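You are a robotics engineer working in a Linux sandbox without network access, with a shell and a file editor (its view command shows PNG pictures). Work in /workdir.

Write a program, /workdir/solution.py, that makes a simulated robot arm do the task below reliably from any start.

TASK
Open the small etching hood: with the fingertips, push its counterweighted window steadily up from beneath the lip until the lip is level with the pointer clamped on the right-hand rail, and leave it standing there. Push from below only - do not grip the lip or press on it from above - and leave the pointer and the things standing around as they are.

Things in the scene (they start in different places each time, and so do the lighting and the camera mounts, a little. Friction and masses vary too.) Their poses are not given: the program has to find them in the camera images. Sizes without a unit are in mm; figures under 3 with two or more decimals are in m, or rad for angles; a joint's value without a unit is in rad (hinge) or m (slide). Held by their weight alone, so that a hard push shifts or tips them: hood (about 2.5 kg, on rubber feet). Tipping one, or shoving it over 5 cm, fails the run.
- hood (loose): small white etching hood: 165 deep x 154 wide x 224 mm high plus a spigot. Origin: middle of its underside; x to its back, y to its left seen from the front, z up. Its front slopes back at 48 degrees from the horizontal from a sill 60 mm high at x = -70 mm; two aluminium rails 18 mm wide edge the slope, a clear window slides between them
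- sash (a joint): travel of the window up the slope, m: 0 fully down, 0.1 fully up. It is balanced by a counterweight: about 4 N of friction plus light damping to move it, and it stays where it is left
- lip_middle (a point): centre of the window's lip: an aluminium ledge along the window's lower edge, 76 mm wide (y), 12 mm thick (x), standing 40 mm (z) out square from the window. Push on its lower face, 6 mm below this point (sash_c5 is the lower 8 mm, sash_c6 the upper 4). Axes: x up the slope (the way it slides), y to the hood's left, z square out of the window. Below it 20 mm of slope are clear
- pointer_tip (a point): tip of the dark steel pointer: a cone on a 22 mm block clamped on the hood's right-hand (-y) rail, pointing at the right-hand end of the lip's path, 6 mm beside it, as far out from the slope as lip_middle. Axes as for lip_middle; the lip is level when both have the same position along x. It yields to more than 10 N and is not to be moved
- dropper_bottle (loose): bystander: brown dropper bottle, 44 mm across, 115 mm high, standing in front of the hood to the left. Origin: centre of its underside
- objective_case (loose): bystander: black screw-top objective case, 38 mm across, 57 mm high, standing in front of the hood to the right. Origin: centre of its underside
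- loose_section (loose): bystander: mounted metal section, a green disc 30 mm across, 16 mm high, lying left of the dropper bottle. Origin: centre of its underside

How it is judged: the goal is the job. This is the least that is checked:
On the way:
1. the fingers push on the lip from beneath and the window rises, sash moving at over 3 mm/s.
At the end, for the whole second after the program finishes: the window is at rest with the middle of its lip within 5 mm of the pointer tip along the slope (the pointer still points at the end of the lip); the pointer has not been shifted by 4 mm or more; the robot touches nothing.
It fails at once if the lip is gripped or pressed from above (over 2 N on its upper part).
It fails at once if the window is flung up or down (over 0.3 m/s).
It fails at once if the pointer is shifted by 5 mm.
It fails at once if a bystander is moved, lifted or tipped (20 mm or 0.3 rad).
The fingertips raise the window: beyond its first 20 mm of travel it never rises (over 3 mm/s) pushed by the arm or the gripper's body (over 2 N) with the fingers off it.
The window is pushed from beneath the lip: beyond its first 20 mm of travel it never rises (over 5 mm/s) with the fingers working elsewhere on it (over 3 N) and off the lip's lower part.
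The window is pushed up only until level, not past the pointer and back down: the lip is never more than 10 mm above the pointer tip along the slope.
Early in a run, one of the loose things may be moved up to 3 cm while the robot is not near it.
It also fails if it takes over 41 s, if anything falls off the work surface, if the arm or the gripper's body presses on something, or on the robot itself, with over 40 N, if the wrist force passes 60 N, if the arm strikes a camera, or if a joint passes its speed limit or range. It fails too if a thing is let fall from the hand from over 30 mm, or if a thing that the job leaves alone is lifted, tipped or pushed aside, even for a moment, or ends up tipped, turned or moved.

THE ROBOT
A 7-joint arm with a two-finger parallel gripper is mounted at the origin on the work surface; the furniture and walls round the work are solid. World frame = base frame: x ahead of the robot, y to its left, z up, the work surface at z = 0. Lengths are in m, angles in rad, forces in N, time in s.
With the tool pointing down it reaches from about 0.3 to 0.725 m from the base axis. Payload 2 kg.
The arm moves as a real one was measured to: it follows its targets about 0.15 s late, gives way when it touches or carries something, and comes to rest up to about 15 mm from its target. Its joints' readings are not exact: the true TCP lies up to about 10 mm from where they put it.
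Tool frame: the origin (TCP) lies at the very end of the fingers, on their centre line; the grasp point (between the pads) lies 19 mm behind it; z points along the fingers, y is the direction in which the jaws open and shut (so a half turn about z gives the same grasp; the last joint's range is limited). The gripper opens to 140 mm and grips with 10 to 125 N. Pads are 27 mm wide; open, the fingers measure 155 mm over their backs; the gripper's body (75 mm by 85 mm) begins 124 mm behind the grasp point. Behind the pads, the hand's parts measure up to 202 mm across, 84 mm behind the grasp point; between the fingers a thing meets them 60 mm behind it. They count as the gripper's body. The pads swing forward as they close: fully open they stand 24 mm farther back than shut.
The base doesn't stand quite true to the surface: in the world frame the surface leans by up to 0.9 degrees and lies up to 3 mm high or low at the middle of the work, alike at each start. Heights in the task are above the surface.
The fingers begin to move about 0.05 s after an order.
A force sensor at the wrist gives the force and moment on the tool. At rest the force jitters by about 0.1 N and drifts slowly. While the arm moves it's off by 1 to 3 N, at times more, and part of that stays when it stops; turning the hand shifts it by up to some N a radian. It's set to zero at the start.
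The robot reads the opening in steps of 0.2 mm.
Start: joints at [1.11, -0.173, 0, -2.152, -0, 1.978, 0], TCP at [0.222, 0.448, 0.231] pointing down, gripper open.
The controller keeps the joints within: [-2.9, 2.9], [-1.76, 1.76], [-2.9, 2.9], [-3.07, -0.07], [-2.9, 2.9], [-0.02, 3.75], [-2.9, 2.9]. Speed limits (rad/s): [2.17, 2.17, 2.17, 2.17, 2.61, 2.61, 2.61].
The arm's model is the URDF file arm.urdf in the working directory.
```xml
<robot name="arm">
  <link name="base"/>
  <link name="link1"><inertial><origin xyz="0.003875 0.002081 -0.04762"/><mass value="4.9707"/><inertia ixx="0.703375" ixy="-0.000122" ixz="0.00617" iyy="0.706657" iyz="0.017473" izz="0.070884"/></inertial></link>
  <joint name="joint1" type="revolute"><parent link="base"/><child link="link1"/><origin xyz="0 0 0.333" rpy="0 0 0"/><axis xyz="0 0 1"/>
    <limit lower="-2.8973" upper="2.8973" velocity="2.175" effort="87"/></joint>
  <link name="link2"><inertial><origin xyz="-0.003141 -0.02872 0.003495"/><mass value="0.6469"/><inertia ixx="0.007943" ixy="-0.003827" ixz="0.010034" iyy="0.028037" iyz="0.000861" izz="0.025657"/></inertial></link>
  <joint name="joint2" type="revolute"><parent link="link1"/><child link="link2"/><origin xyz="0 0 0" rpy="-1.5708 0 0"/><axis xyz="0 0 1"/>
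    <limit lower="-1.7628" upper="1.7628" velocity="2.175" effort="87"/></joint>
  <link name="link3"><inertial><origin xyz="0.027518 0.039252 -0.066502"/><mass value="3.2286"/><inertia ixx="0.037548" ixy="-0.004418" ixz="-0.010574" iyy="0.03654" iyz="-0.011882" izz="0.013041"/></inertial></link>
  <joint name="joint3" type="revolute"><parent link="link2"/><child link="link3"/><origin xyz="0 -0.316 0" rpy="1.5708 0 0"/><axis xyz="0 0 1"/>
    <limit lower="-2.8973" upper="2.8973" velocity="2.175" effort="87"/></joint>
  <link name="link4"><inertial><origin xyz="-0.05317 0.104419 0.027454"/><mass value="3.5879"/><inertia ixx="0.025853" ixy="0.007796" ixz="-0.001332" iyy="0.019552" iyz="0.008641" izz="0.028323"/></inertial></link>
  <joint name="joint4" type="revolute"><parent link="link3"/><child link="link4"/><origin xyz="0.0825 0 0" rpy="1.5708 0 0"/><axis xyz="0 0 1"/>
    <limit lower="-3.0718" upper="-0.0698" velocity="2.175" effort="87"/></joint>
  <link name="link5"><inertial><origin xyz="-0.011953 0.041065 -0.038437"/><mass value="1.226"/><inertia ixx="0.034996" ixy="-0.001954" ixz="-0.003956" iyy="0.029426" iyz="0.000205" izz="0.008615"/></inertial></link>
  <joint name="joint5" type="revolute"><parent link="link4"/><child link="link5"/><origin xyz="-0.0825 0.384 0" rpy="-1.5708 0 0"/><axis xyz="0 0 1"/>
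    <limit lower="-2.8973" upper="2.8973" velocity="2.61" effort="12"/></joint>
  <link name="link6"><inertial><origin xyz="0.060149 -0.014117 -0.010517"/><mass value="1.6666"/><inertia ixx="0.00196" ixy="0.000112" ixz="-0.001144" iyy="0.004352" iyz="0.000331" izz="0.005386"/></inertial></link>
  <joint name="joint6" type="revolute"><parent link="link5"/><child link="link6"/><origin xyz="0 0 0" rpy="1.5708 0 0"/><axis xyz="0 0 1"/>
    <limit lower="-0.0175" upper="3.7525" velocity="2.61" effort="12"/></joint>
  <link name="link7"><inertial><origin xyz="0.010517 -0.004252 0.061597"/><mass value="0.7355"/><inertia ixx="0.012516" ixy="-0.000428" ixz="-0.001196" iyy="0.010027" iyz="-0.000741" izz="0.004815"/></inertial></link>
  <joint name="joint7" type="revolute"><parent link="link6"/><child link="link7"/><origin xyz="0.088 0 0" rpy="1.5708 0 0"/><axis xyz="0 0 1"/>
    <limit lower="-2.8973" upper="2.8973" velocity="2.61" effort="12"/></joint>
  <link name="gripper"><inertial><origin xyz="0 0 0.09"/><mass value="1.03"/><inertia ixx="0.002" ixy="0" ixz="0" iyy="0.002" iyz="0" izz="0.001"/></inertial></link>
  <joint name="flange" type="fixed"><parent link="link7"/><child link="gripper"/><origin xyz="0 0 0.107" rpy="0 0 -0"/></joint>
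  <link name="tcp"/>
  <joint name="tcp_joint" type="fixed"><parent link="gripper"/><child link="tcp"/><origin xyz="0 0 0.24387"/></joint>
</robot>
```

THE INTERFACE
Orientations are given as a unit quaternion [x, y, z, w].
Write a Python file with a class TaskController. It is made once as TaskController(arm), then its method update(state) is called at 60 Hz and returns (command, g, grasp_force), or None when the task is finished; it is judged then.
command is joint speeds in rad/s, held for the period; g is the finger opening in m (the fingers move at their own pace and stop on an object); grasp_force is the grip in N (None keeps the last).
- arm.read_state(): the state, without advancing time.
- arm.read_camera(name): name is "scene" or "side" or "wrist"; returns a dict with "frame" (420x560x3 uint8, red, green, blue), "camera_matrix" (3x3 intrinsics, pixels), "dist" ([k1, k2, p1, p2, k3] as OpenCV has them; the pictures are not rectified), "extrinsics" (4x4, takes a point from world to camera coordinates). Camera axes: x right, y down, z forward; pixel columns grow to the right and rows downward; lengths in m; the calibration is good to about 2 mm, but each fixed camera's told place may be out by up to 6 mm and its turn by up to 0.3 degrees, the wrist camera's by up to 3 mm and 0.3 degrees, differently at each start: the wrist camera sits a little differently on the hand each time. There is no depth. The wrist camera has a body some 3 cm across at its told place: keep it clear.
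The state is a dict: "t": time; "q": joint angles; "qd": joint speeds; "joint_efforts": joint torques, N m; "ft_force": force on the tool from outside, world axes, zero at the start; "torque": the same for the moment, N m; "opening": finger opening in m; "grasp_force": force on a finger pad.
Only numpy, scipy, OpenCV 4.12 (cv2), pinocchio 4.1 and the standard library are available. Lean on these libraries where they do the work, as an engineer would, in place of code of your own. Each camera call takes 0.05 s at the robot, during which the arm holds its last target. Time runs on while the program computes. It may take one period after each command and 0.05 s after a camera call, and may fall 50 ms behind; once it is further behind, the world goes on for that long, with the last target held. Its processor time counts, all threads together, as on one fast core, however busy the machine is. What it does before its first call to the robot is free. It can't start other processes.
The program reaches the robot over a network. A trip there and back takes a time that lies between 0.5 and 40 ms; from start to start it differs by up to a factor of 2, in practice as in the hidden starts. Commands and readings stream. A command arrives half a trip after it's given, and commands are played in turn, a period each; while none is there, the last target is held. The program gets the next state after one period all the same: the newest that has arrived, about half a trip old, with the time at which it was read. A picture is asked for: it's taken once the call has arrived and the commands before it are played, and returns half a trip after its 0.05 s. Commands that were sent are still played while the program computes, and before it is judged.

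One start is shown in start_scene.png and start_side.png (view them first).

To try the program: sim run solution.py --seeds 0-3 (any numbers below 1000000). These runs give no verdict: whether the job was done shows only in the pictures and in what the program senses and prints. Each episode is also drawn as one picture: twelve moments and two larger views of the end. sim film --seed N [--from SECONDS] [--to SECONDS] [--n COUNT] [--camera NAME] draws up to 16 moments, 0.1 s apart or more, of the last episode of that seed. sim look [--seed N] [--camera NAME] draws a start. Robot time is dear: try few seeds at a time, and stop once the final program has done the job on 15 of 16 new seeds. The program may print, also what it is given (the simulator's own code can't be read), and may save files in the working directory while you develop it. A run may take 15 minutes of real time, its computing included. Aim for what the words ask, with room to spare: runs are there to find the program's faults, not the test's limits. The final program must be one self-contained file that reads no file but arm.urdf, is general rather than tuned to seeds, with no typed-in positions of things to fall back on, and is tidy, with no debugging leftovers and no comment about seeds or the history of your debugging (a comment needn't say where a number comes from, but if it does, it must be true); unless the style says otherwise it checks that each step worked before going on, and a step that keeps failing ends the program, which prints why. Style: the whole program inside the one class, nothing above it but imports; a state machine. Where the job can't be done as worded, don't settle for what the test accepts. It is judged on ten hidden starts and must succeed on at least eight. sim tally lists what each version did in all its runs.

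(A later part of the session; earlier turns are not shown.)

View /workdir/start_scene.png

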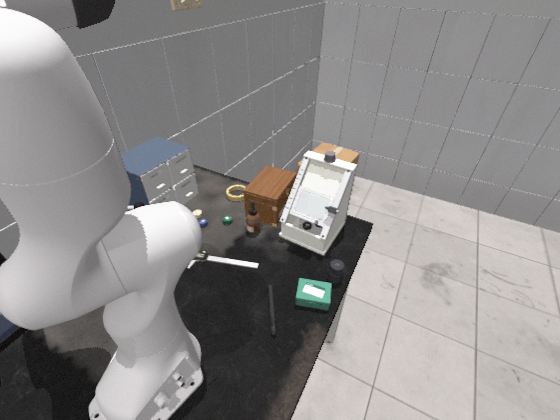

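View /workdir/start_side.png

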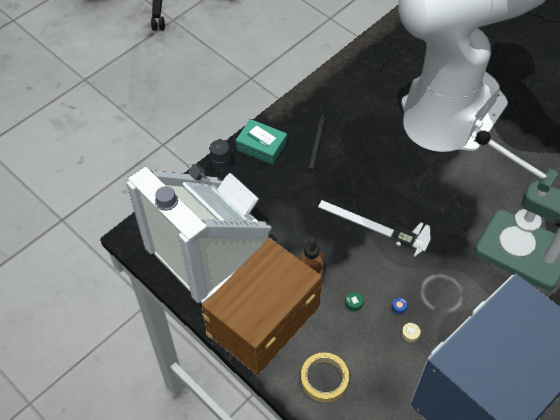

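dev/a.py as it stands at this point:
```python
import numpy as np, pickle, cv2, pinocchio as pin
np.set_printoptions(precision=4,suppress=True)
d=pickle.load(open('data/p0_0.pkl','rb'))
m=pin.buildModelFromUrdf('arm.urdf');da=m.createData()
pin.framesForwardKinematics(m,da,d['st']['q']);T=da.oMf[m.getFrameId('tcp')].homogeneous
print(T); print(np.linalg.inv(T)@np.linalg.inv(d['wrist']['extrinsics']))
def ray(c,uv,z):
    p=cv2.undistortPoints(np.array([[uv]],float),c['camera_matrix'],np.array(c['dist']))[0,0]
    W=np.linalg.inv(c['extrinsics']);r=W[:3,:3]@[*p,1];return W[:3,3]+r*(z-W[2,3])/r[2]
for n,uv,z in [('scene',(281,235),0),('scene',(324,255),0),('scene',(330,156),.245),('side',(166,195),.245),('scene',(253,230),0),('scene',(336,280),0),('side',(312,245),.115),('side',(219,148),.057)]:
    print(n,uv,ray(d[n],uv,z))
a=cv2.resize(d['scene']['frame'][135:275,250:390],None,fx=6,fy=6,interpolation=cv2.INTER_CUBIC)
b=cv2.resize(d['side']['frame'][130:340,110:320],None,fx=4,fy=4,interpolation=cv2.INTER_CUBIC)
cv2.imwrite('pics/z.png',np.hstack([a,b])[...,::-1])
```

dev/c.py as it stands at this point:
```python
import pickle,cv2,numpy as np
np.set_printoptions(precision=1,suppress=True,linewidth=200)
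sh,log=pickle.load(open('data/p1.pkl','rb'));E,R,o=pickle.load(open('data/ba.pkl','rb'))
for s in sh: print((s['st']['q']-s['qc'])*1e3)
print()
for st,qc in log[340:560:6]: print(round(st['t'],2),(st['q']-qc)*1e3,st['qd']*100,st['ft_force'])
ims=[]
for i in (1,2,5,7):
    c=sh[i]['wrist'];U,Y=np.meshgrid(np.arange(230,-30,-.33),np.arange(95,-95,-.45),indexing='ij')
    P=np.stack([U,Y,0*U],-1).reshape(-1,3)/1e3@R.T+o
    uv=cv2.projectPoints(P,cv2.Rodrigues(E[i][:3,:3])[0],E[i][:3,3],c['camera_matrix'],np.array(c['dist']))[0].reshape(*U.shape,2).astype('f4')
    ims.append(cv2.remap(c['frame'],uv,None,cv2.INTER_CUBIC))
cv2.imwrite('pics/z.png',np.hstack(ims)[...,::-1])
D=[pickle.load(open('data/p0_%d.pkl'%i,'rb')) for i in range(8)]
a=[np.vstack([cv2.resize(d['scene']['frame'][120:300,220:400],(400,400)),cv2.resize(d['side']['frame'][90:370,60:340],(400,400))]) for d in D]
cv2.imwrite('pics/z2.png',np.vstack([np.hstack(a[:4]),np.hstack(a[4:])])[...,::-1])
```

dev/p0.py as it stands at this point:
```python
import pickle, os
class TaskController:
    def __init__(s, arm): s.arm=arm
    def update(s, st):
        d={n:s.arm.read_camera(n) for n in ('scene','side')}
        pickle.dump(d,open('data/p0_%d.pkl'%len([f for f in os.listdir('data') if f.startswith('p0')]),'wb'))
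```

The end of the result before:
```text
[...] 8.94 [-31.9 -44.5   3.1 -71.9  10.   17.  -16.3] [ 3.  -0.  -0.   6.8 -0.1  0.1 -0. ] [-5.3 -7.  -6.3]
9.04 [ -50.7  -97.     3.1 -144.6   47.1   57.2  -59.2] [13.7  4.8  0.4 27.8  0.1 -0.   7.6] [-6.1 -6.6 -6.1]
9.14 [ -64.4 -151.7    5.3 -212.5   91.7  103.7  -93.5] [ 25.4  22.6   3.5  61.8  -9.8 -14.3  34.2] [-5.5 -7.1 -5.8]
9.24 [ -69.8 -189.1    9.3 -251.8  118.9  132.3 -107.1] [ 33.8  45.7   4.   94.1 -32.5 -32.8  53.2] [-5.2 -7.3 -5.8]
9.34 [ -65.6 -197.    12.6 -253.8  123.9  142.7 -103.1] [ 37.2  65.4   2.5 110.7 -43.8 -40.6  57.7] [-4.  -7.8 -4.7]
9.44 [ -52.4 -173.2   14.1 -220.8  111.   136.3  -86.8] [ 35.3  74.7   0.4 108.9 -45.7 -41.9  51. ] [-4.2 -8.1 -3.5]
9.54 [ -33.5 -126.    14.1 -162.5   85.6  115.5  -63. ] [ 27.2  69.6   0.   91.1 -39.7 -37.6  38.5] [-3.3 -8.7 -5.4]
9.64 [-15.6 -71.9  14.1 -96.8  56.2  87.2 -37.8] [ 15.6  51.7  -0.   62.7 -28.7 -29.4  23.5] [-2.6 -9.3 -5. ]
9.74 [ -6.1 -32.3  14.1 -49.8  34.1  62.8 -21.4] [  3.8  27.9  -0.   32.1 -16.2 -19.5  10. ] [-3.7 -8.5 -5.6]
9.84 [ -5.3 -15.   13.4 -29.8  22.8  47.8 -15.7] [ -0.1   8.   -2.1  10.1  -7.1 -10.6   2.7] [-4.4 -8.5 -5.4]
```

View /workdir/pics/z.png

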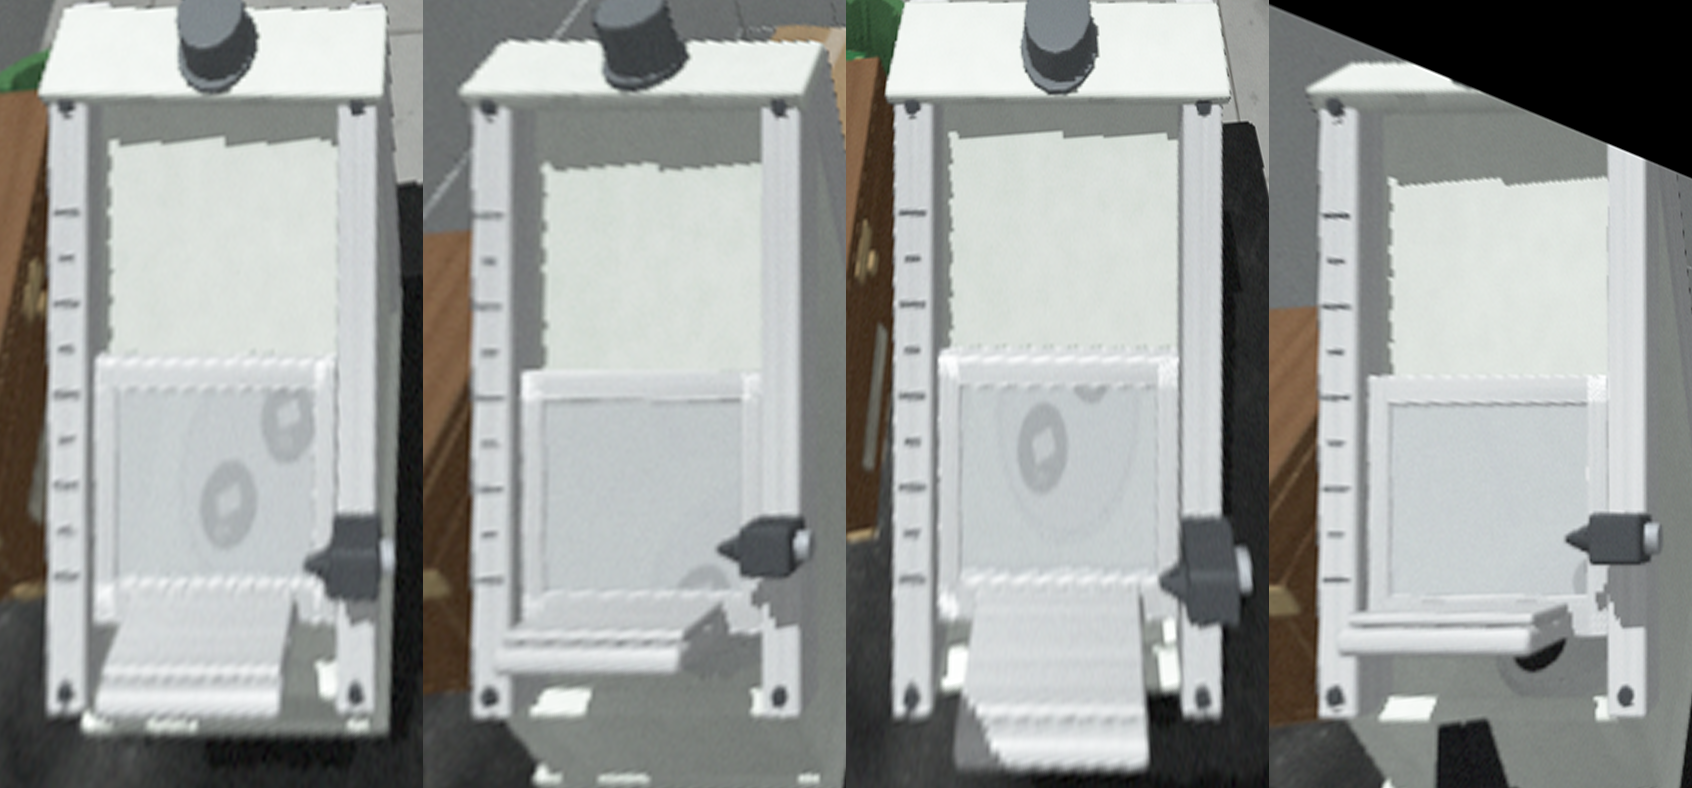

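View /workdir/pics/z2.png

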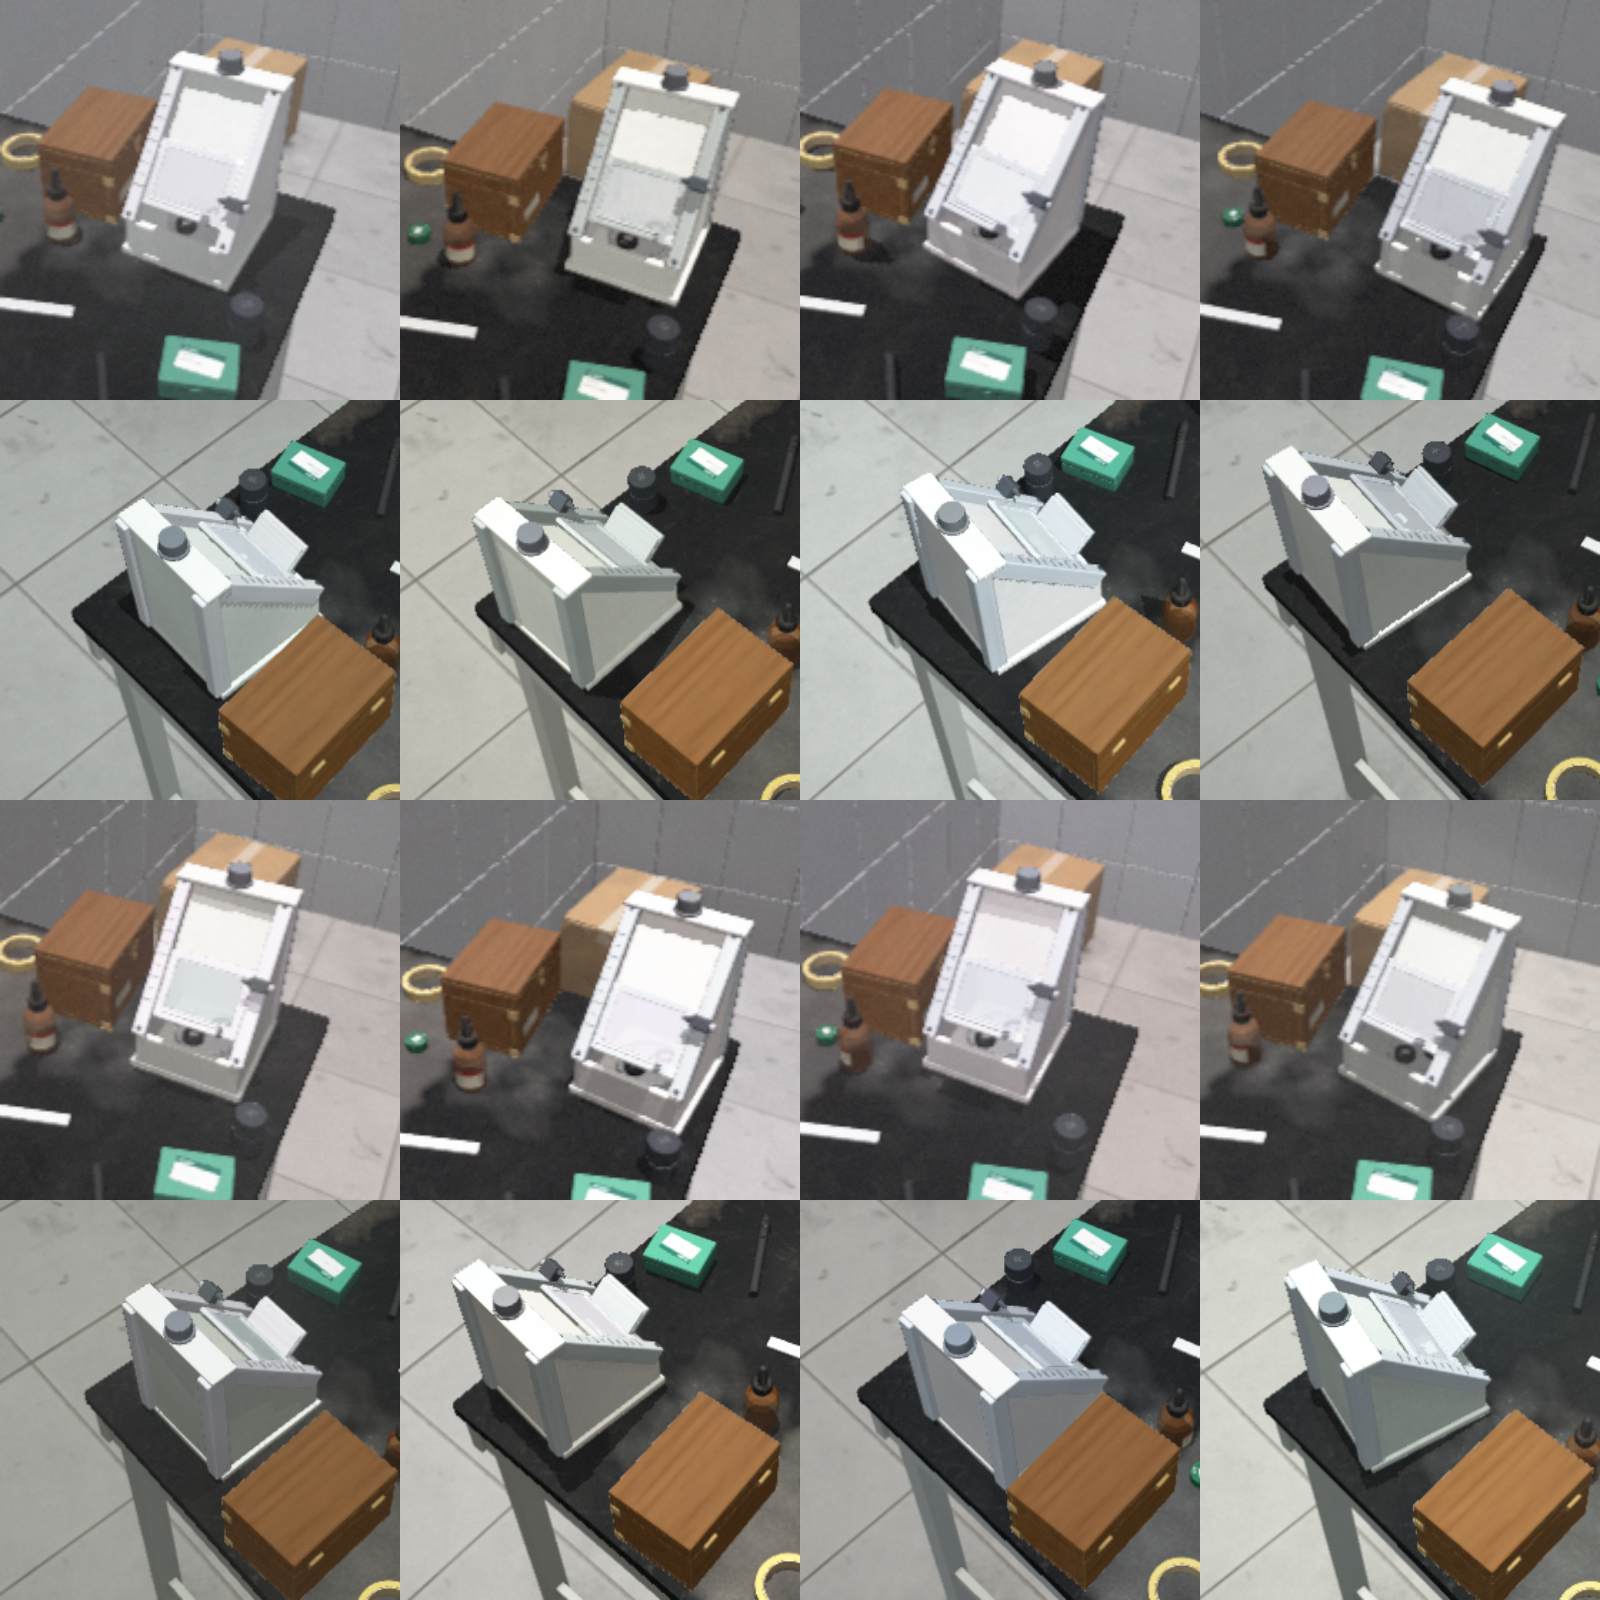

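```bash
cd /workdir; cat > dev/id.py <<'E'
import pickle,numpy as np,pinocchio as pin
from scipy.optimize import least_squares
np.set_printoptions(precision=3,suppress=True,linewidth=200)
m=pin.buildModelFromUrdf('arm.urdf');d=m.createData();fid=m.getFrameId('gripper')
class Plant:
    def __init__(s,p,q): 
        s.Kq,s.Dq,s.F,s.Kx,s.Dx,s.arm=p[:7],p[7:14],p[14:21],np.repeat(p[21:23],3),np.repeat(p[23:25],3),p[25];s.q=q.copy();s.v=np.zeros(7)
    def step(s,qc,dt,ext=0):
        J=pin.computeFrameJacobian(m,d,s.q,fid,pin.LOCAL_WORLD_ALIGNED);M=pin.crba(m,d,s.q);M=np.triu(M)+np.triu(M,1).T+s.arm*np.eye(7)
        K=np.diag(s.Kq)+J.T@(s.Kx[:,None]*J);D=np.diag(s.Dq)+J.T@(s.Dx[:,None]*J)
        A=M+dt*D+dt*dt*K*.5;b=M@s.v+dt*(K@(qc-s.q)+ext);v=s.v
        for _ in range(5): v=np.linalg.solve(A+np.diag(dt*s.F/np.maximum(np.abs(v),3e-4)),b) if _ else np.linalg.solve(A,b)
        s.q=s.q+dt*v;s.v=v
if __name__=='__main__':
    sh,log=pickle.load(open('data/p1.pkl','rb'))
    Q=np.array([l[0]['q'] for l in log]);C=np.array([l[1] for l in log])
    p0=np.array([40,30,50,25,35,25,10,4,6,5,5,3,2,1,1,1,1,1,1,1,.5,400,15,37,2,.1])
    def f(x,dl):
        P=Plant(p0*np.exp(x),Q[0]);o=[]
        for i in range(len(Q)):
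            o.append(P.q);P.step(C[max(i-dl,0)],1/60)
        return np.r_[(np.array(o)-Q).ravel(),x*.005]
    for dl in (1,2,3):
        r=least_squares(f,np.zeros(26),args=(dl,),max_nfev=12,diff_step=None,x_scale=1);print(dl,r.fun[:-26].std()*1e3,p0*np.exp(r.x));np.save('data/plant%d.npy'%dl,p0*np.exp(r.x))
E
time python3 dev/id.py
```

```bash
cd /workdir; cat > dev/d.py <<'E'
import pickle,cv2,numpy as np
sh,log=pickle.load(open('data/p1.pkl','rb'));E,R,o=pickle.load(open('data/ba.pkl','rb'))
yaw=-.02;Rz=np.array([[np.cos(yaw),-np.sin(yaw),0],[np.sin(yaw),np.cos(yaw),0],[0,0,1]])
org=o-Rz@[-.074,0,.0745]
prof=[(-.075,0),(-.075,.06),(-.078,.070),(.060,.224),(.090,.224),(.090,0)]
ims=[]
for i in (1,4,5,2):
    c=sh[i]['wrist'];im=cv2.resize(c['frame'],None,fx=3,fy=3,interpolation=cv2.INTER_CUBIC)
    pr=lambda P:((cv2.projectPoints(np.array(P)@Rz.T+org,cv2.Rodrigues(E[i][:3,:3])[0],E[i][:3,3],c['camera_matrix'],np.array(c['dist']))[0][:,0]+.5)*3).astype(int)
    a=pr([(x,.077,z) for x,z in prof]);b=pr([(x,-.077,z) for x,z in prof])
    cv2.polylines(im,[a,b],True,(255,0,0));cv2.polylines(im,list(np.stack([a,b],1)),False,(255,0,0))
    ims.append(im[50:980,620:1370])
cv2.imwrite('pics/z.png',np.hstack(ims[:3])[...,::-1])
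E
python3 dev/d.py
```

View /workdir/pics/z.png

```text
1 3.6662307147339197 [ 15.952  15.031  38.267  14.378  18.922  14.405   7.398   3.564   4.22    1.487   3.91    2.539   1.787   1.257   0.596   0.923   0.538   0.694   0.62    0.528   0.296 491.325   8.883  48.154
   1.66    0.122]
2 3.334579476554454 [ 17.631  15.929  40.125  17.334  21.021  15.373   6.768   3.617   4.41    1.429   4.334   2.521   1.65    1.049   0.641   1.013   0.583   0.75    0.701   0.591   0.296 548.789  10.048  46.128
   1.69    0.093]
3 3.1468169093411924 [ 19.34   17.86   41.921  20.656  23.808  16.648   5.869   3.627   4.737   1.709   4.738   2.512   1.508   0.82    0.686   1.128   0.63    0.819   0.805   0.667   0.291 608.437  11.018  42.448
   1.65    0.063]

real	0m56.090s
user	1m4.841s
sys	0m0.166s
```

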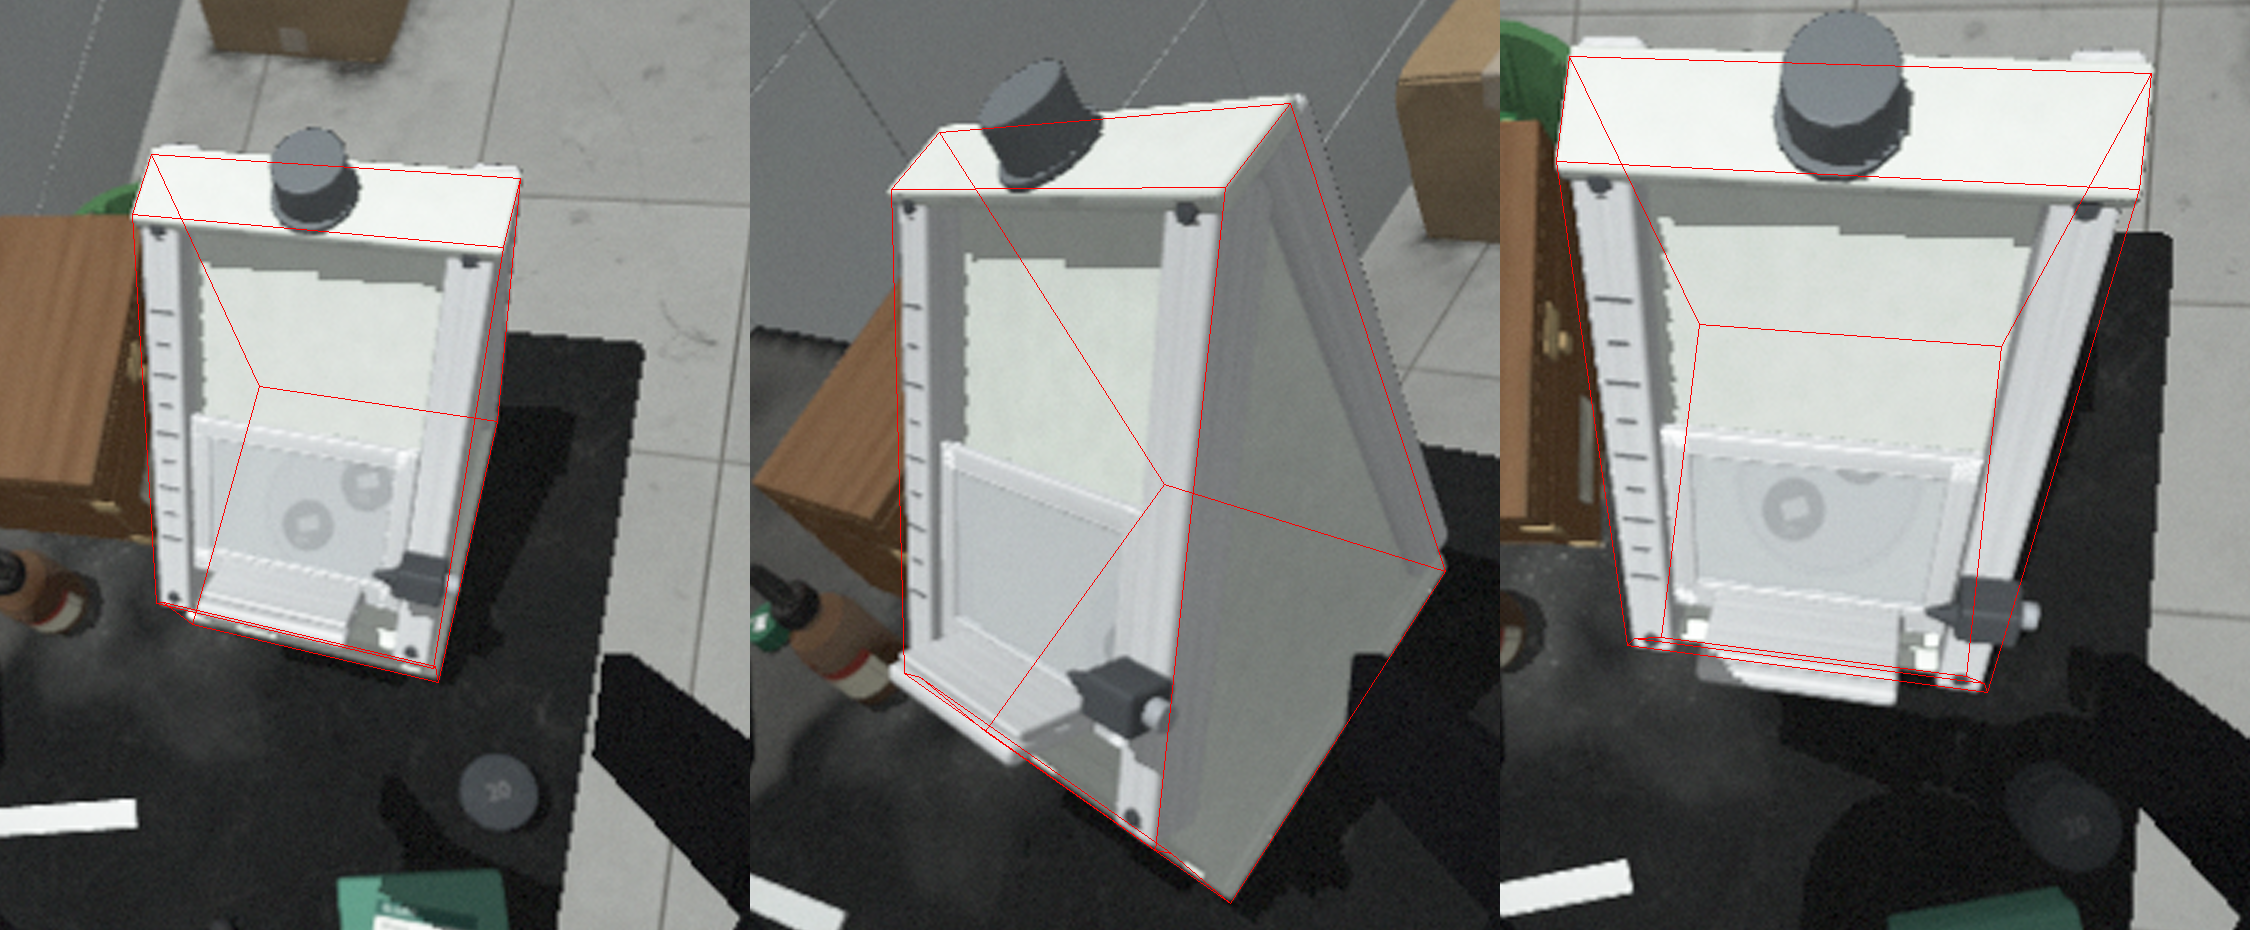

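```bash
cd /workdir; cat > solution.py <<'E'
from collections import deque

import cv2
import numpy as np
import pinocchio as pin
from scipy.optimize import least_squares


class TaskController:
    """Pushes the etching hood's window up until its lip is level with the pointer.

    The fixed cameras find the hood by its outline; the wrist camera then registers the
    slope by the screws and scale marks on its rails. The shut fingers slide in under the
    lip, along its lower face and leaning to the right, which keeps the wrist away from the
    robot's own base. They push up the slope while the wrist camera watches the lip.

    States: locate, survey, aim, insert, push, check, withdraw, verify, finished; "move"
    plays a motion and then hands over to the state that was named with it.

    The slope frame has its origin midway between the rails' two lower screws, with u up
    the slope, y to the hood's left and n square out of it. Units are m, rad, N and s.
    """

    DT = 1 / 60
    TIME_LIMIT = 38.0
    MAX_RETRIES = 3

    # The hood's shape: side profile (x, z) and slope frame, both in the hood's own frame.
    PROFILE = np.array([(-.075, 0), (-.076, .071), (.060, .224), (.090, .224), (.090, 0)])
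    HALF_WIDTH = .077
    SLOPE_IN_HOOD = pin.SE3(pin.rpy.rpyToMatrix(0, -np.radians(48), 0), np.array([-.074, 0, .0745]))

    # Its features in the slope frame.
    SCREWS = [(u, y, 0) for u in (0, .194) for y in (-.065, .065)]
    TICKS = [(.0385 + .015 * k, .065, -.0005) for k in range(9)]
    POINTER_Y, POINTER_N = -.044, .014
    LIP_RANGE = (.018, .130)        # u of the lip's middle over the window's travel
    LIP_HALF = .006                 # from the lip's middle to its lower face
    NOSE_N, NOSE_RADIUS = .031, .003  # rounded outer edge of the lower face
    PIXEL = .0004                   # of the rectified pictures

    # The push.
    PAD_HALF = .0135
    LEANS = np.radians([35, 40, 45])  # of the fingers to the right, in order of preference
    RAKE = np.radians(5)            # up the slope, so that the very tips meet the face
    PUSH_N = .016
    ENTRY_U = LIP_RANGE[0] - LIP_HALF - PAD_HALF - .006
    SURVEY_BACK, STANDOFF_BACK = .14, .055
    PUSH_SPEED, CREEP_SPEED, PUSH_ACCEL = .016, .004, .04
    LEVEL_AIM, LEVEL_LIMIT = .0015, .004
    FORCE_LIMIT = 16.0
    GRIP = 20.0

    # The arm.
    ELBOW_UP = np.array([-.9, 0, 0, -2.5, 1.2, 2.0, .9])
    DEAD_BAND = np.array([.010, .006, .004, .006, .016, .016, .018])
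    LAG_STEPS = 12
    GAIN_P, GAIN_I = 0.8, 2.5
    MAX_TRIM = .08
    MAX_SPEED = 1.6

    def __init__(self, arm):
        self.arm = arm
        self.model = pin.buildModelFromUrdf("arm.urdf")
        self.data = self.model.createData()
        self.tcp_id = self.model.getFrameId("tcp")
        self.outline = self._outline_model()
        self.screw_template = self._template(.012, .012, lambda u, y: np.hypot(u, y) < .0032)
        self.tick_templates = [
            self._template(.007, .014, lambda u, y: (abs(u) < .0006) & (abs(y) < half))
            for half in (.0055, .003)]
        self.pointer_template = self._template(
            .030, .028, lambda u, y: abs(u) < np.where(y < 0, .009, .4 * (.010 - y)))

        self.state = "locate"
        self.retries = {}
        self.now = None             # newest robot state
        self.slope = None           # slope frame, in the world as the joint readings have it
        self.lean = None
        self.pointer_u = None
        self.force_zero = None      # set while the fingers are near the hood

        self.q_ref = self.q_sent = self.history = None
        self.servo = False
        self.slack, self.trim, self.error = np.zeros((3, 7))
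        self.path, self.after = deque(), None

        self.tip_u = self.speed = 0.0
        self.tip_to_lip = self.PAD_HALF + self.LIP_HALF
        self.next_look = 0.0

    def update(self, state):
        self.now = state
        if self.q_ref is None:
            self.q_ref, self.q_sent = np.array(state["q"]), np.array(state["q"])
            self.history = deque([self.q_ref] * self.LAG_STEPS, self.LAG_STEPS)
        self._guard()
        if self.state == "finished":
            return None
        getattr(self, "_state_" + self.state)()
        return self._command(), 0.0, self.GRIP

    # ---------------------------------------------------------------- states

    def _state_locate(self):
        """Find the hood with the fixed cameras and swing over to it, well above the bench."""
        places = [(x, y, np.arctan2(y, x) + turn)
                  for x in np.arange(.2, .8, .012) for y in np.arange(-.6, .6, .012)
                  if .4 < np.hypot(x, y) < .8 for turn in np.arange(-.6, .61, .12)]
        if not self._find_hood([self._look("scene"), self._look("side")], np.array(places)):
            return self._retry("the fixed cameras do not show the hood", "locate")
        if not self._choose_lean():
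            return self._retry("the lip is out of the arm's reach", "locate")
        raised = self._fk(self.q_ref)
        raised.translation[2] += .2
        self._move_joints([self._ik(raised, self.q_ref), self._survey_posture()], "survey")

    def _state_survey(self):
        """Register the slope from a distance, then go to the stand-off below the lip."""
        if not self._sight_slope(self._look("wrist")) or not self._choose_lean():
            return self._retry_from_survey("the wrist camera cannot place the hood within reach")
        self._move_tool([self._tool_pose(self.ENTRY_U, self.STANDOFF_BACK)], .07, "aim")

    def _state_aim(self):
        """Register the slope from close by, read the pointer and slide the fingers in."""
        view = self._look("wrist")
        if not self._sight_slope(view):
            return self._retry_from_survey("the rails' marks are not seen from the stand-off")
        self.pointer_u = self._find_pointer(view)
        if self.pointer_u is None:
            return self._retry_from_survey("the pointer is not seen")
        standoff = self._tool_pose(self.ENTRY_U, self.STANDOFF_BACK)
        self.force_zero = np.array(self.now["ft_force"])
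        self._move_tool([standoff, self._tool_pose(self.ENTRY_U)], .04, "insert")

    def _state_insert(self):
        """Make sure that the fingertips stand below the lip's lower face."""
        seen = self._register(self._look("wrist"))
        tip = self._tip()
        if not seen or np.abs(tip - (self.ENTRY_U, 0, self.PUSH_N)).max() > .007:
            return self._retry_from_survey("the fingertips did not arrive beneath the lip")
        self._start_push()

    def _state_push(self):
        """One even stroke up the slope, easing off as the lip comes level."""
        left = self.pointer_u - self.tip_to_lip - self.tip_u
        if left <= 0:
            return self._play([], "check")
        if .004 < left < .016 and self.now["t"] > self.next_look:
            self._sight_lip()
            self.next_look = self.now["t"] + .5
        wanted = np.clip(1.2 * left, self.CREEP_SPEED, self.PUSH_SPEED)
        self.speed = min(wanted, self.speed + self.PUSH_ACCEL * self.DT)
        self.tip_u += self.speed * self.DT
        self.q_ref = self._ik(self._tool_pose(self.tip_u, frame=self.stroke_frame), self.q_ref)

    def _state_check(self):
        """Measure the lip at rest: push on if it is short, otherwise let go of it."""
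        lip_u = self._sight_lip()
        if lip_u is None:
            return self._retry("the lip is not seen on the fingertips", "check")
        if self.pointer_u - lip_u > self.LEVEL_AIM:
            if self._may_retry("the lip stays short of the pointer"):
                self._start_push()
            return
        self._move_tool(self._way_out(), .04, "verify")

    def _state_verify(self):
        view = self._look("wrist")
        self._register(view)
        print("pointer", self._find_pointer(view), self.pointer_u)
        self.state = "finished"

    def _state_move(self):
        if self.path:
            self.q_ref = self.path.popleft()
        else:
            self.state = self.after

    def _start_push(self):
        self.stroke_frame = self.slope
        self.tip_u = self._tip(self.q_ref)[0]
        self.speed = 0.0
        self.state = "push"

    # ---------------------------------------------------------------- failures

    def _guard(self):
        if self.after == "finished":
            return
        if self.now["t"] > self.TIME_LIMIT:
            self._give_up("out of time")
        elif self.force_zero is not None:
            force = np.linalg.norm(self.now["ft_force"] - self.force_zero)
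            if force > self.FORCE_LIMIT:
                self._retry_from_survey(f"the fingers are blocked")

    def _may_retry(self, reason):
        self.retries[reason] = self.retries.get(reason, 0) + 1
        if self.retries[reason] > self.MAX_RETRIES:
            self._give_up(reason)
            return False
        print(f"{self.now['t']:.1f} s: {reason}; trying again")
        return True

    def _retry(self, reason, state):
        if self._may_retry(reason):
            self._play([], state)

    def _retry_from_survey(self, reason):
        if self._may_retry(reason):
            way = self._way_out() + [self._fk(self._survey_posture())]
            self.force_zero = None
            self._move_tool(way, .07, "survey")

    def _give_up(self, reason):
        print(f"Giving up: {reason}")
        self._move_tool(self._way_out(), .07, "finished")

    # ---------------------------------------------------------------- tool poses

    def _tool_pose(self, u, back=0.0, frame=None):
        """Pushing pose with the tips at u, drawn back along the fingers; camera up-slope."""
        turn = pin.rpy.rpyToMatrix(self.lean, 0, 0) @ pin.rpy.rpyToMatrix(0, np.pi - self.RAKE, 0)
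        along = np.array([0, np.sin(self.lean), -np.cos(self.lean)])
        frame = self.slope if frame is None else frame
        return frame * pin.SE3(turn, np.array([u, 0, self.PUSH_N]) - back * along)

    def _tip(self, q=None):
        """The fingertips in the slope frame."""
        return self.slope.actInv(self._fk(self.now["q"] if q is None else q).translation)

    def _survey_posture(self):
        return self._ik(self._tool_pose(self.LIP_RANGE[0], self.SURVEY_BACK), self.ELBOW_UP)

    def _way_out(self):
        """Poses that take the fingers down off the lip and then out from under it."""
        if self.force_zero is None:
            return []
        u = self._tip()[0] - .008
        return [self._tool_pose(u), self._tool_pose(u, self.STANDOFF_BACK)]

    def _choose_lean(self):
        """Take the first lean that keeps every joint well inside its range throughout."""
        for self.lean in self.LEANS:
            poses = [self._tool_pose(u, back) for u in (self.ENTRY_U, self.LIP_RANGE[1])
                     for back in (0, self.STANDOFF_BACK)]
            if all(self._is_comfortable(pose) for pose in poses):
                return True
        return False

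    def _is_comfortable(self, pose):
        q = self._ik(pose, self.ELBOW_UP)
        room = np.minimum(q - self.model.lowerPositionLimit, self.model.upperPositionLimit - q)
        return room.min() > .2 and self._fk(q).isApprox(pose, 1e-3)

    # ---------------------------------------------------------------- motion

    def _fk(self, q):
        pin.framesForwardKinematics(self.model, self.data, np.asarray(q))
        return self.data.oMf[self.tcp_id].copy()

    def _ik(self, pose, q):
        """Damped Newton steps from q, with joint 3 held still."""
        for _ in range(60):
            miss = pin.log6(self._fk(q).actInv(pose)).vector
            if np.abs(miss).max() < 1e-6:
                break
            jac = pin.computeFrameJacobian(self.model, self.data, q, self.tcp_id, pin.LOCAL)
            jac[:, 2] = 0
            step = jac.T @ np.linalg.solve(jac @ jac.T + 1e-5 * np.eye(6), miss)
            q = q + step / max(1, np.abs(step).max() / .3)
        return q

    def _ease(self, duration):
        """Minimum-jerk progress from 0 to 1; its top speed is 1.875 times the mean."""
        x = np.linspace(0, 1, int(duration / self.DT) + 1)[1:]
        return x ** 3 * (10 - 15 * x + 6 * x ** 2)

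    def _play(self, path, after, settle=.45):
        """Run through the postures, one a period, and let the arm settle on the last."""
        last = path[-1] if path else self.q_ref
        self.path = deque(path + [last] * int(settle / self.DT))
        self.state, self.after = "move", after

    def _move_joints(self, postures, after):
        path, start = [], self.q_ref
        for end in postures:
            duration = max(1.2, 1.875 * np.abs(end - start).max() / 1.2)
            path += [start + s * (end - start) for s in self._ease(duration)]
            start = end
        self.servo = False
        self._play(path, after)

    def _move_tool(self, poses, speed, after):
        path, q = [], self.q_ref
        for end in poses:
            start = self._fk(q)
            twist = pin.log6(start.actInv(end))
            length = max(np.linalg.norm(twist.linear), .25 * np.linalg.norm(twist.angular))
            for s in self._ease(.4 + length / speed):
                q = self._ik(pin.SE3.Interpolate(start, end, s), q)
                path.append(q)
        self.servo = True
        self._play(path, after)

    def _command(self):
        """Joint speeds that follow q_ref; near the hood, with the joints' friction made up for."""
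        rate = (self.q_ref - self.history[-1]) / self.DT
        self.history.append(self.q_ref)
        if self.servo:
            self.error += .3 * (self.history[0] - self.now["q"] - self.error)
            self.trim = np.clip(self.trim + self.GAIN_I * self.error * self.DT,
                                -self.MAX_TRIM, self.MAX_TRIM)
            share = np.minimum(np.abs(rate) * self.DT / .002, .2)
            self.slack += share * (np.sign(rate) * self.DEAD_BAND - self.slack)
        target = self.q_ref + self.slack + self.trim + self.GAIN_P * self.error
        command = np.clip((target - self.q_sent) / self.DT, -self.MAX_SPEED, self.MAX_SPEED)
        self.q_sent = self.q_sent + command * self.DT
        return command

    # ---------------------------------------------------------------- finding the hood

    def _look(self, name):
        """An undistorted grey picture and its 3x4 projection from the world."""
        shot = self.arm.read_camera(name)
        matrix = np.array(shot["camera_matrix"])
        grey = cv2.cvtColor(shot["frame"], cv2.COLOR_RGB2GRAY).astype(np.float32)
        return cv2.undistort(grey, matrix, np.array(shot["dist"])), matrix @ shot["extrinsics"][:3]

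    def _outline_model(self):
        """Points on the hood's edges, with each edge's direction and its two faces' normals."""
        corners = [np.array([x, 0, z]) for x, z in self.PROFILE]
        side = np.array([0, 1., 0])
        spans = list(zip(corners, corners[1:] + corners[:1]))
        normals = [np.cross(b - a, side) for a, b in spans]
        edges = []
        for k, (a, b) in enumerate(spans):
            half = self.HALF_WIDTH * side
            edges += [(a - half, a + half, normals[k], normals[k - 1]),
                      (a + half, b + half, normals[k], side),
                      (a - half, b - half, normals[k], -side)]
        rows = [(a + s * (b - a), b - a, first, second) for a, b, first, second in edges
                for s in np.linspace(.15, .85, 1 + int(np.linalg.norm(b - a) / .04))]
        return np.array(rows, np.float32).transpose(1, 2, 0)

    def _outline_scores(self, view, places, blur):
        """How well the picture's edges run along the outline of a hood at each (x, y, yaw)."""
        grey, projection = view
        smooth = cv2.GaussianBlur(np.log(grey + 30), (0, 0), .8)
        gradient = cv2.Sobel(smooth, -1, 1, 0) + 1j * cv2.Sobel(smooth, -1, 0, 1)
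        field = -gradient ** 2 / (np.abs(gradient) ** 2 + .06)      # edge direction, angle doubled
        middle = projection @ [*places[:, :2].mean(0), 0, 1]
        sigma = blur * np.linalg.norm(np.cross(projection[0, :3], projection[2, :3])) / abs(middle[2])
        field = sigma * cv2.GaussianBlur(np.dstack([field.real, field.imag]), (0, 0), sigma)
        field = np.pad(field[..., 0] + 1j * field[..., 1], 1)

        frames = np.tile(np.eye(4, dtype=np.float32), (len(places), 1, 1))
        frames[:, 0, 0] = frames[:, 1, 1] = np.cos(places[:, 2])
        frames[:, 1, 0], frames[:, 0, 1] = np.sin(places[:, 2]), -np.sin(places[:, 2])
        frames[:, :2, 3] = places[:, :2]
        points, directions, first, second = self.outline
        maps = projection.astype(np.float32) @ frames
        start, change = maps[..., :3] @ points + maps[..., 3:], maps[..., :3] @ directions
        pixel = (start[:, 0] + 1j * start[:, 1]) / start[:, 2]
        tangent = change[:, 0] + 1j * change[:, 1] - pixel * change[:, 2]
        sight = -np.linalg.solve(maps[..., :3], maps[..., 3:]) - points
        visible = ((sight * first).sum(1) > 0) | ((sight * second).sum(1) > 0)
        rows = np.clip(pixel.imag + 1.5, 0, field.shape[0] - 1).astype(int)
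        cols = np.clip(pixel.real + 1.5, 0, field.shape[1] - 1).astype(int)
        agreement = (field[rows, cols] * tangent.conj() / tangent).real
        return (agreement * visible).sum(1) / visible.sum(1)

    def _find_hood(self, views, places):
        """Set the slope frame from the best of the places, refined on a finer grid."""
        best = places[np.argmax(sum(self._outline_scores(v, places, .004) for v in views))]
        places = best + np.mgrid[-4:5, -4:5, -5:6].reshape(3, -1).T * (.003, .003, .025)
        scores = np.mean([self._outline_scores(v, places, .0025) for v in views], axis=0)
        self.score = scores.max()
        if scores.max() < .2:
            return False
        x, y, yaw = places[np.argmax(scores)]
        self.slope = pin.SE3(pin.rpy.rpyToMatrix(0, 0, yaw), np.array([x, y, 0])) * self.SLOPE_IN_HOOD
        return True

    def _sight_slope(self, view):
        """Register the slope; if it is not where it was, search round about for the hood."""
        if self._register(view):
            return True
        hood = self.slope * self.SLOPE_IN_HOOD.inverse()
        last = (*hood.translation[:2], pin.rpy.matrixToRpy(hood.rotation)[2])
        places = last + np.mgrid[-7:8, -7:8, -4:5].reshape(3, -1).T * (.008, .008, .08)
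        return self._find_hood([view, self._look("side")], places) and self._register(view)

    # ---------------------------------------------------------------- reading the slope

    def _template(self, length, width, is_dark):
        """A bright patch with a dark shape on it, as _rectify would show it."""
        rows, cols = round(length / 2 / self.PIXEL), round(width / 2 / self.PIXEL)
        u, y = np.mgrid[-rows:rows + 1, -cols:cols + 1] * self.PIXEL
        return cv2.GaussianBlur(np.float32(~is_dark(u, y)), (0, 0), 1.5)

    def _rectify(self, view, frame, centre, rows, cols):
        """The picture laid on the plane through centre (u, y, n) parallel to the slope.

        Rows run up u and columns along y, that many to either side of the centre.
        """
        grey, projection = view
        u, y, n = centre
        plane = np.array([[0, self.PIXEL, u - rows * self.PIXEL],
                          [self.PIXEL, 0, y - cols * self.PIXEL], [0, 0, n], [0, 0, 1]])
        return cv2.warpPerspective(grey, projection @ frame.homogeneous @ plane,
                                   (2 * cols + 1, 2 * rows + 1),
                                   flags=cv2.INTER_LINEAR | cv2.WARP_INVERSE_MAP)

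    def _match(self, view, frame, template, centre, reach_u, reach_y):
        """Where (u, y, n) the template is seen within reach of the centre, or None."""
        reach = np.round(np.array([reach_u, reach_y]) / self.PIXEL).astype(int)
        patch = self._rectify(view, frame, centre, *(reach + np.array(template.shape) // 2))
        _, score, _, (col, row) = cv2.minMaxLoc(cv2.matchTemplate(patch, template, cv2.TM_CCOEFF_NORMED))
        shift = (row, col) - reach
        if score < .6 or (np.abs(shift) == reach).any():
            return None
        return centre + np.append(shift * self.PIXEL, 0)

    @staticmethod
    def _project(view, frame, points):
        return cv2.perspectiveTransform(np.array([points]), view[1] @ frame.homogeneous)[0]

    def _fit_slope(self, view, frame, marks, reach):
        """Fit the frame to those of the (point, template) marks that are seen.

        Returns the new frame and the points that agree with it.
        """
        found = [(point, self._match(view, frame, template, point, reach, reach))
                 for point, template in marks]
        found = [pair for pair in found if pair[1] is not None]
        if not found:
            return frame, []
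        points, seen = zip(*found)
        pixels = self._project(view, frame, seen)
        leeway = np.repeat([.01, .03], 3)

        def misses(step):
            return self._project(view, frame * pin.exp6(step * leeway), points) - pixels

        step = least_squares(lambda x: np.append(misses(x) / .4, x), np.zeros(6),
                             loss="soft_l1", xtol=1e-3, ftol=1e-4).x
        good = np.linalg.norm(misses(step), axis=1) < 1.3
        return frame * pin.exp6(step * leeway), [p for p, ok in zip(points, good) if ok]

    def _register(self, view):
        """Update the slope frame from the screws, then from screws and scale marks together."""
        screws = [(point, self.screw_template) for point in self.SCREWS]
        ticks = [(point, self.tick_templates[k % 2]) for k, point in enumerate(self.TICKS)]
        frame, _ = self._fit_slope(view, self.slope, screws, .010)
        frame, good = self._fit_slope(view, frame, screws + ticks, .004)
        self.good = len(good), sum(point in self.SCREWS for point in good)
        if len(good) < 7 or sum(point in self.SCREWS for point in good) < 2:
            return False
        self.slope = frame
        return True

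    def _find_pointer(self, view):
        """u of the pointer's tip: the block and cone are matched, then the cone is centred."""
        centre = (np.mean(self.LIP_RANGE) + .01, self.POINTER_Y - .010, self.POINTER_N)
        block = self._match(view, self.slope, self.pointer_template, centre, .06, .006)
        if block is None:
            return None
        rows = 16
        cone = self._rectify(view, self.slope, (block[0], block[1] + .006, block[2]), rows, 5).mean(1)
        darkness = np.maximum((min(cone[0], cone[-1]) + cone.min()) / 2 - cone, 0)
        if darkness.max() < 5:
            return None
        return block[0] + self.PIXEL * np.average(np.arange(-rows, rows + 1), weights=darkness)

    def _sight_lip(self):
        return None
E
cat > dev/t1.py <<'E'
import sys,pickle,time,glob;sys.path.insert(0,'.')
from solution import *
np.set_printoptions(precision=3,suppress=True,linewidth=200)
class A:
    def read_camera(s,n): return s.d[n]
a=A();c=TaskController(a)
def hp(): h=c.slope*c.SLOPE_IN_HOOD.inverse();return h.translation,pin.rpy.matrixToRpy(h.rotation)
places=np.array([(x, y, np.arctan2(y, x) + turn) for x in np.arange(.2, .8, .012) for y in np.arange(-.6, .6, .012) if .4 < np.hypot(x, y) < .8 for turn in np.arange(-.6, .61, .12)])
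for i in range(7,-1,-1):
    a.d=pickle.load(open('data/p0_%d.pkl'%i,'rb'));t=time.process_time();V=[c._look('scene'),c._look('side')];ok=c._find_hood(V,places);t=time.process_time()-t
    s=sum(c._outline_scores(v,places,.004) for v in V)/2;b=places[s.argmax()];far=np.hypot(*(places-b)[:,:2].T)>.03
    print(i,ok,c.score,*hp(),round(t,2),s.max(),s[far].max(),c._choose_lean(),np.degrees(c.lean),c._survey_posture())
sh,_=pickle.load(open('data/p1.pkl','rb'));s0=c.slope
for i in range(1,8):
  for off in (0,.03):
    c.slope=pin.SE3(np.eye(3),np.array([off*.7,-off*.7,0]))*s0;a.d=sh[i];t=time.process_time();v=c._look('wrist');ok=c._sight_slope(v);print(i,ok,c.score,c.good,*hp(),c._find_pointer(v),time.process_time()-t)
E
OMP_NUM_THREADS=1 python3 dev/t1.py
```

```text
7 True 0.4883063473200471 [ 0.512 -0.165 -0.   ] [ 0.     0.    -0.197] 0.68 0.6309828617062014 0.3775974460790781 True 35.0 [-1.325 -0.224  0.    -2.709  1.057  1.813  1.105]
6 True 0.47518476443862845 [ 0.521 -0.108 -0.   ] [ 0.     0.    -0.013] 0.49 0.584758594071015 0.3601432417407511 True 35.0 [-1.22  -0.132  0.    -2.607  0.998  1.766  1.088]
5 True 0.5209763204986124 [ 0.515 -0.183 -0.   ] [ 0.     0.    -0.073] 0.54 0.6250561301914689 0.39624323952338336 True 35.0 [-1.31  -0.016  0.    -2.47   0.974  1.739  1.095]
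4 True 0.4760909271530148 [ 0.509 -0.141 -0.   ] [ 0.    -0.     0.036] 0.48 0.5883960808309038 0.35218022856675824 True 35.0 [-1.267  0.002  0.    -2.444  0.926  1.7    1.077]
3 True 0.4878219389212151 [ 0.527 -0.183 -0.   ] [ 0.     0.    -0.041] 0.5 0.6072705216223988 0.4419747576427441 True 35.0 [-1.276  0.03   0.    -2.413  0.973  1.734  1.105]
2 True 0.463206718828929 [ 0.518 -0.135 -0.   ] [ 0.     0.    -0.202] 0.51 0.5769034358981321 0.33204347560146635 True 35.0 [-1.28  -0.317  0.    -2.803  1.093  1.84   1.119]
1 True 0.5112354537478246 [ 0.539 -0.165 -0.   ] [ 0.    -0.     0.056] 0.48 0.6525497573487585 0.4510260990456677 True 35.0 [-1.217  0.108  0.    -2.31   0.944  1.699  1.112]
0 True 0.5191120954938846 [ 0.503 -0.126 -0.   ] [ 0.     0.    -0.043] 0.55 0.5853983295718928 0.4077887648161833 True 35.0 [-1.291 -0.136  0.    -2.61   0.969  1.745  1.075]
1 True 0.5191120954938846 (13, 4) [ 0.495 -0.13   0.002] [-0.005  0.001 -0.027] 0.05248836409201735 0.022424218999999468
1 True 0.577590999455585 (13, 4) [ 0.495 -0.13   0.002] [-0.004  0.004 -0.025] 0.052170269833584915 0.09640644800000153
2 True 0.577590999455585 (13, 4) [ 0.495 -0.124  0.001] [-0.008  0.003 -0.024] 0.05191415116903157 0.018350334999999163
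2 True 0.5808009113386481 (13, 4) [ 0.495 -0.124  0.   ] [-0.005  0.004 -0.02 ] 0.05177456678713391 0.08488833100000015
3 True 0.5808009113386481 (13, 4) [ 0.497 -0.123  0.002] [-0.005 -0.001 -0.022] 0.05192714569423075 0.018057397999999836
3 True 0.6483856910175276 (13, 4) [ 0.496 -0.123  0.002] [-0.003 -0.    -0.019] 0.05175802643563578 0.08163019099999858
4 True 0.6483856910175276 (12, 3) [ 0.496 -0.128  0.002] [-0.007 -0.001 -0.02 ] 0.051967121071853264 0.0194374979999985
4 False 0.5639911278295058 (2, 2) [ 0.497 -0.126 -0.   ] [ 0.     0.    -0.068] 0.05320933952127628 0.0798395799999998
5 True 0.5639911278295058 (13, 4) [ 0.5   -0.13   0.007] [-0.003 -0.008 -0.024] 0.052832600676742225 0.01662944799999977
5 True 0.5599303530329012 (13, 4) [ 0.5   -0.13   0.007] [-0.002 -0.008 -0.023] 0.05273048296083701 0.07923314299999973
6 True 0.5599303530329012 (13, 4) [ 0.496 -0.124  0.001] [-0.005 -0.001 -0.022] 0.05204552598987912 0.017164993999999822
6 True 0.5795058578061177 (13, 4) [ 0.496 -0.124  0.001] [-0.005  0.    -0.02 ] 0.05184835480094378 0.08356022000000074
7 True 0.5795058578061177 (12, 3) [ 0.498 -0.123  0.003] [-0.006 -0.003 -0.019] 0.051500130511796166 0.019449167999999517
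7 True 0.5813997800469544 (12, 3) [ 0.5   -0.12   0.002] [ 0.01  -0.012 -0.012] 0.05233664527203743 0.08513547499999952
```

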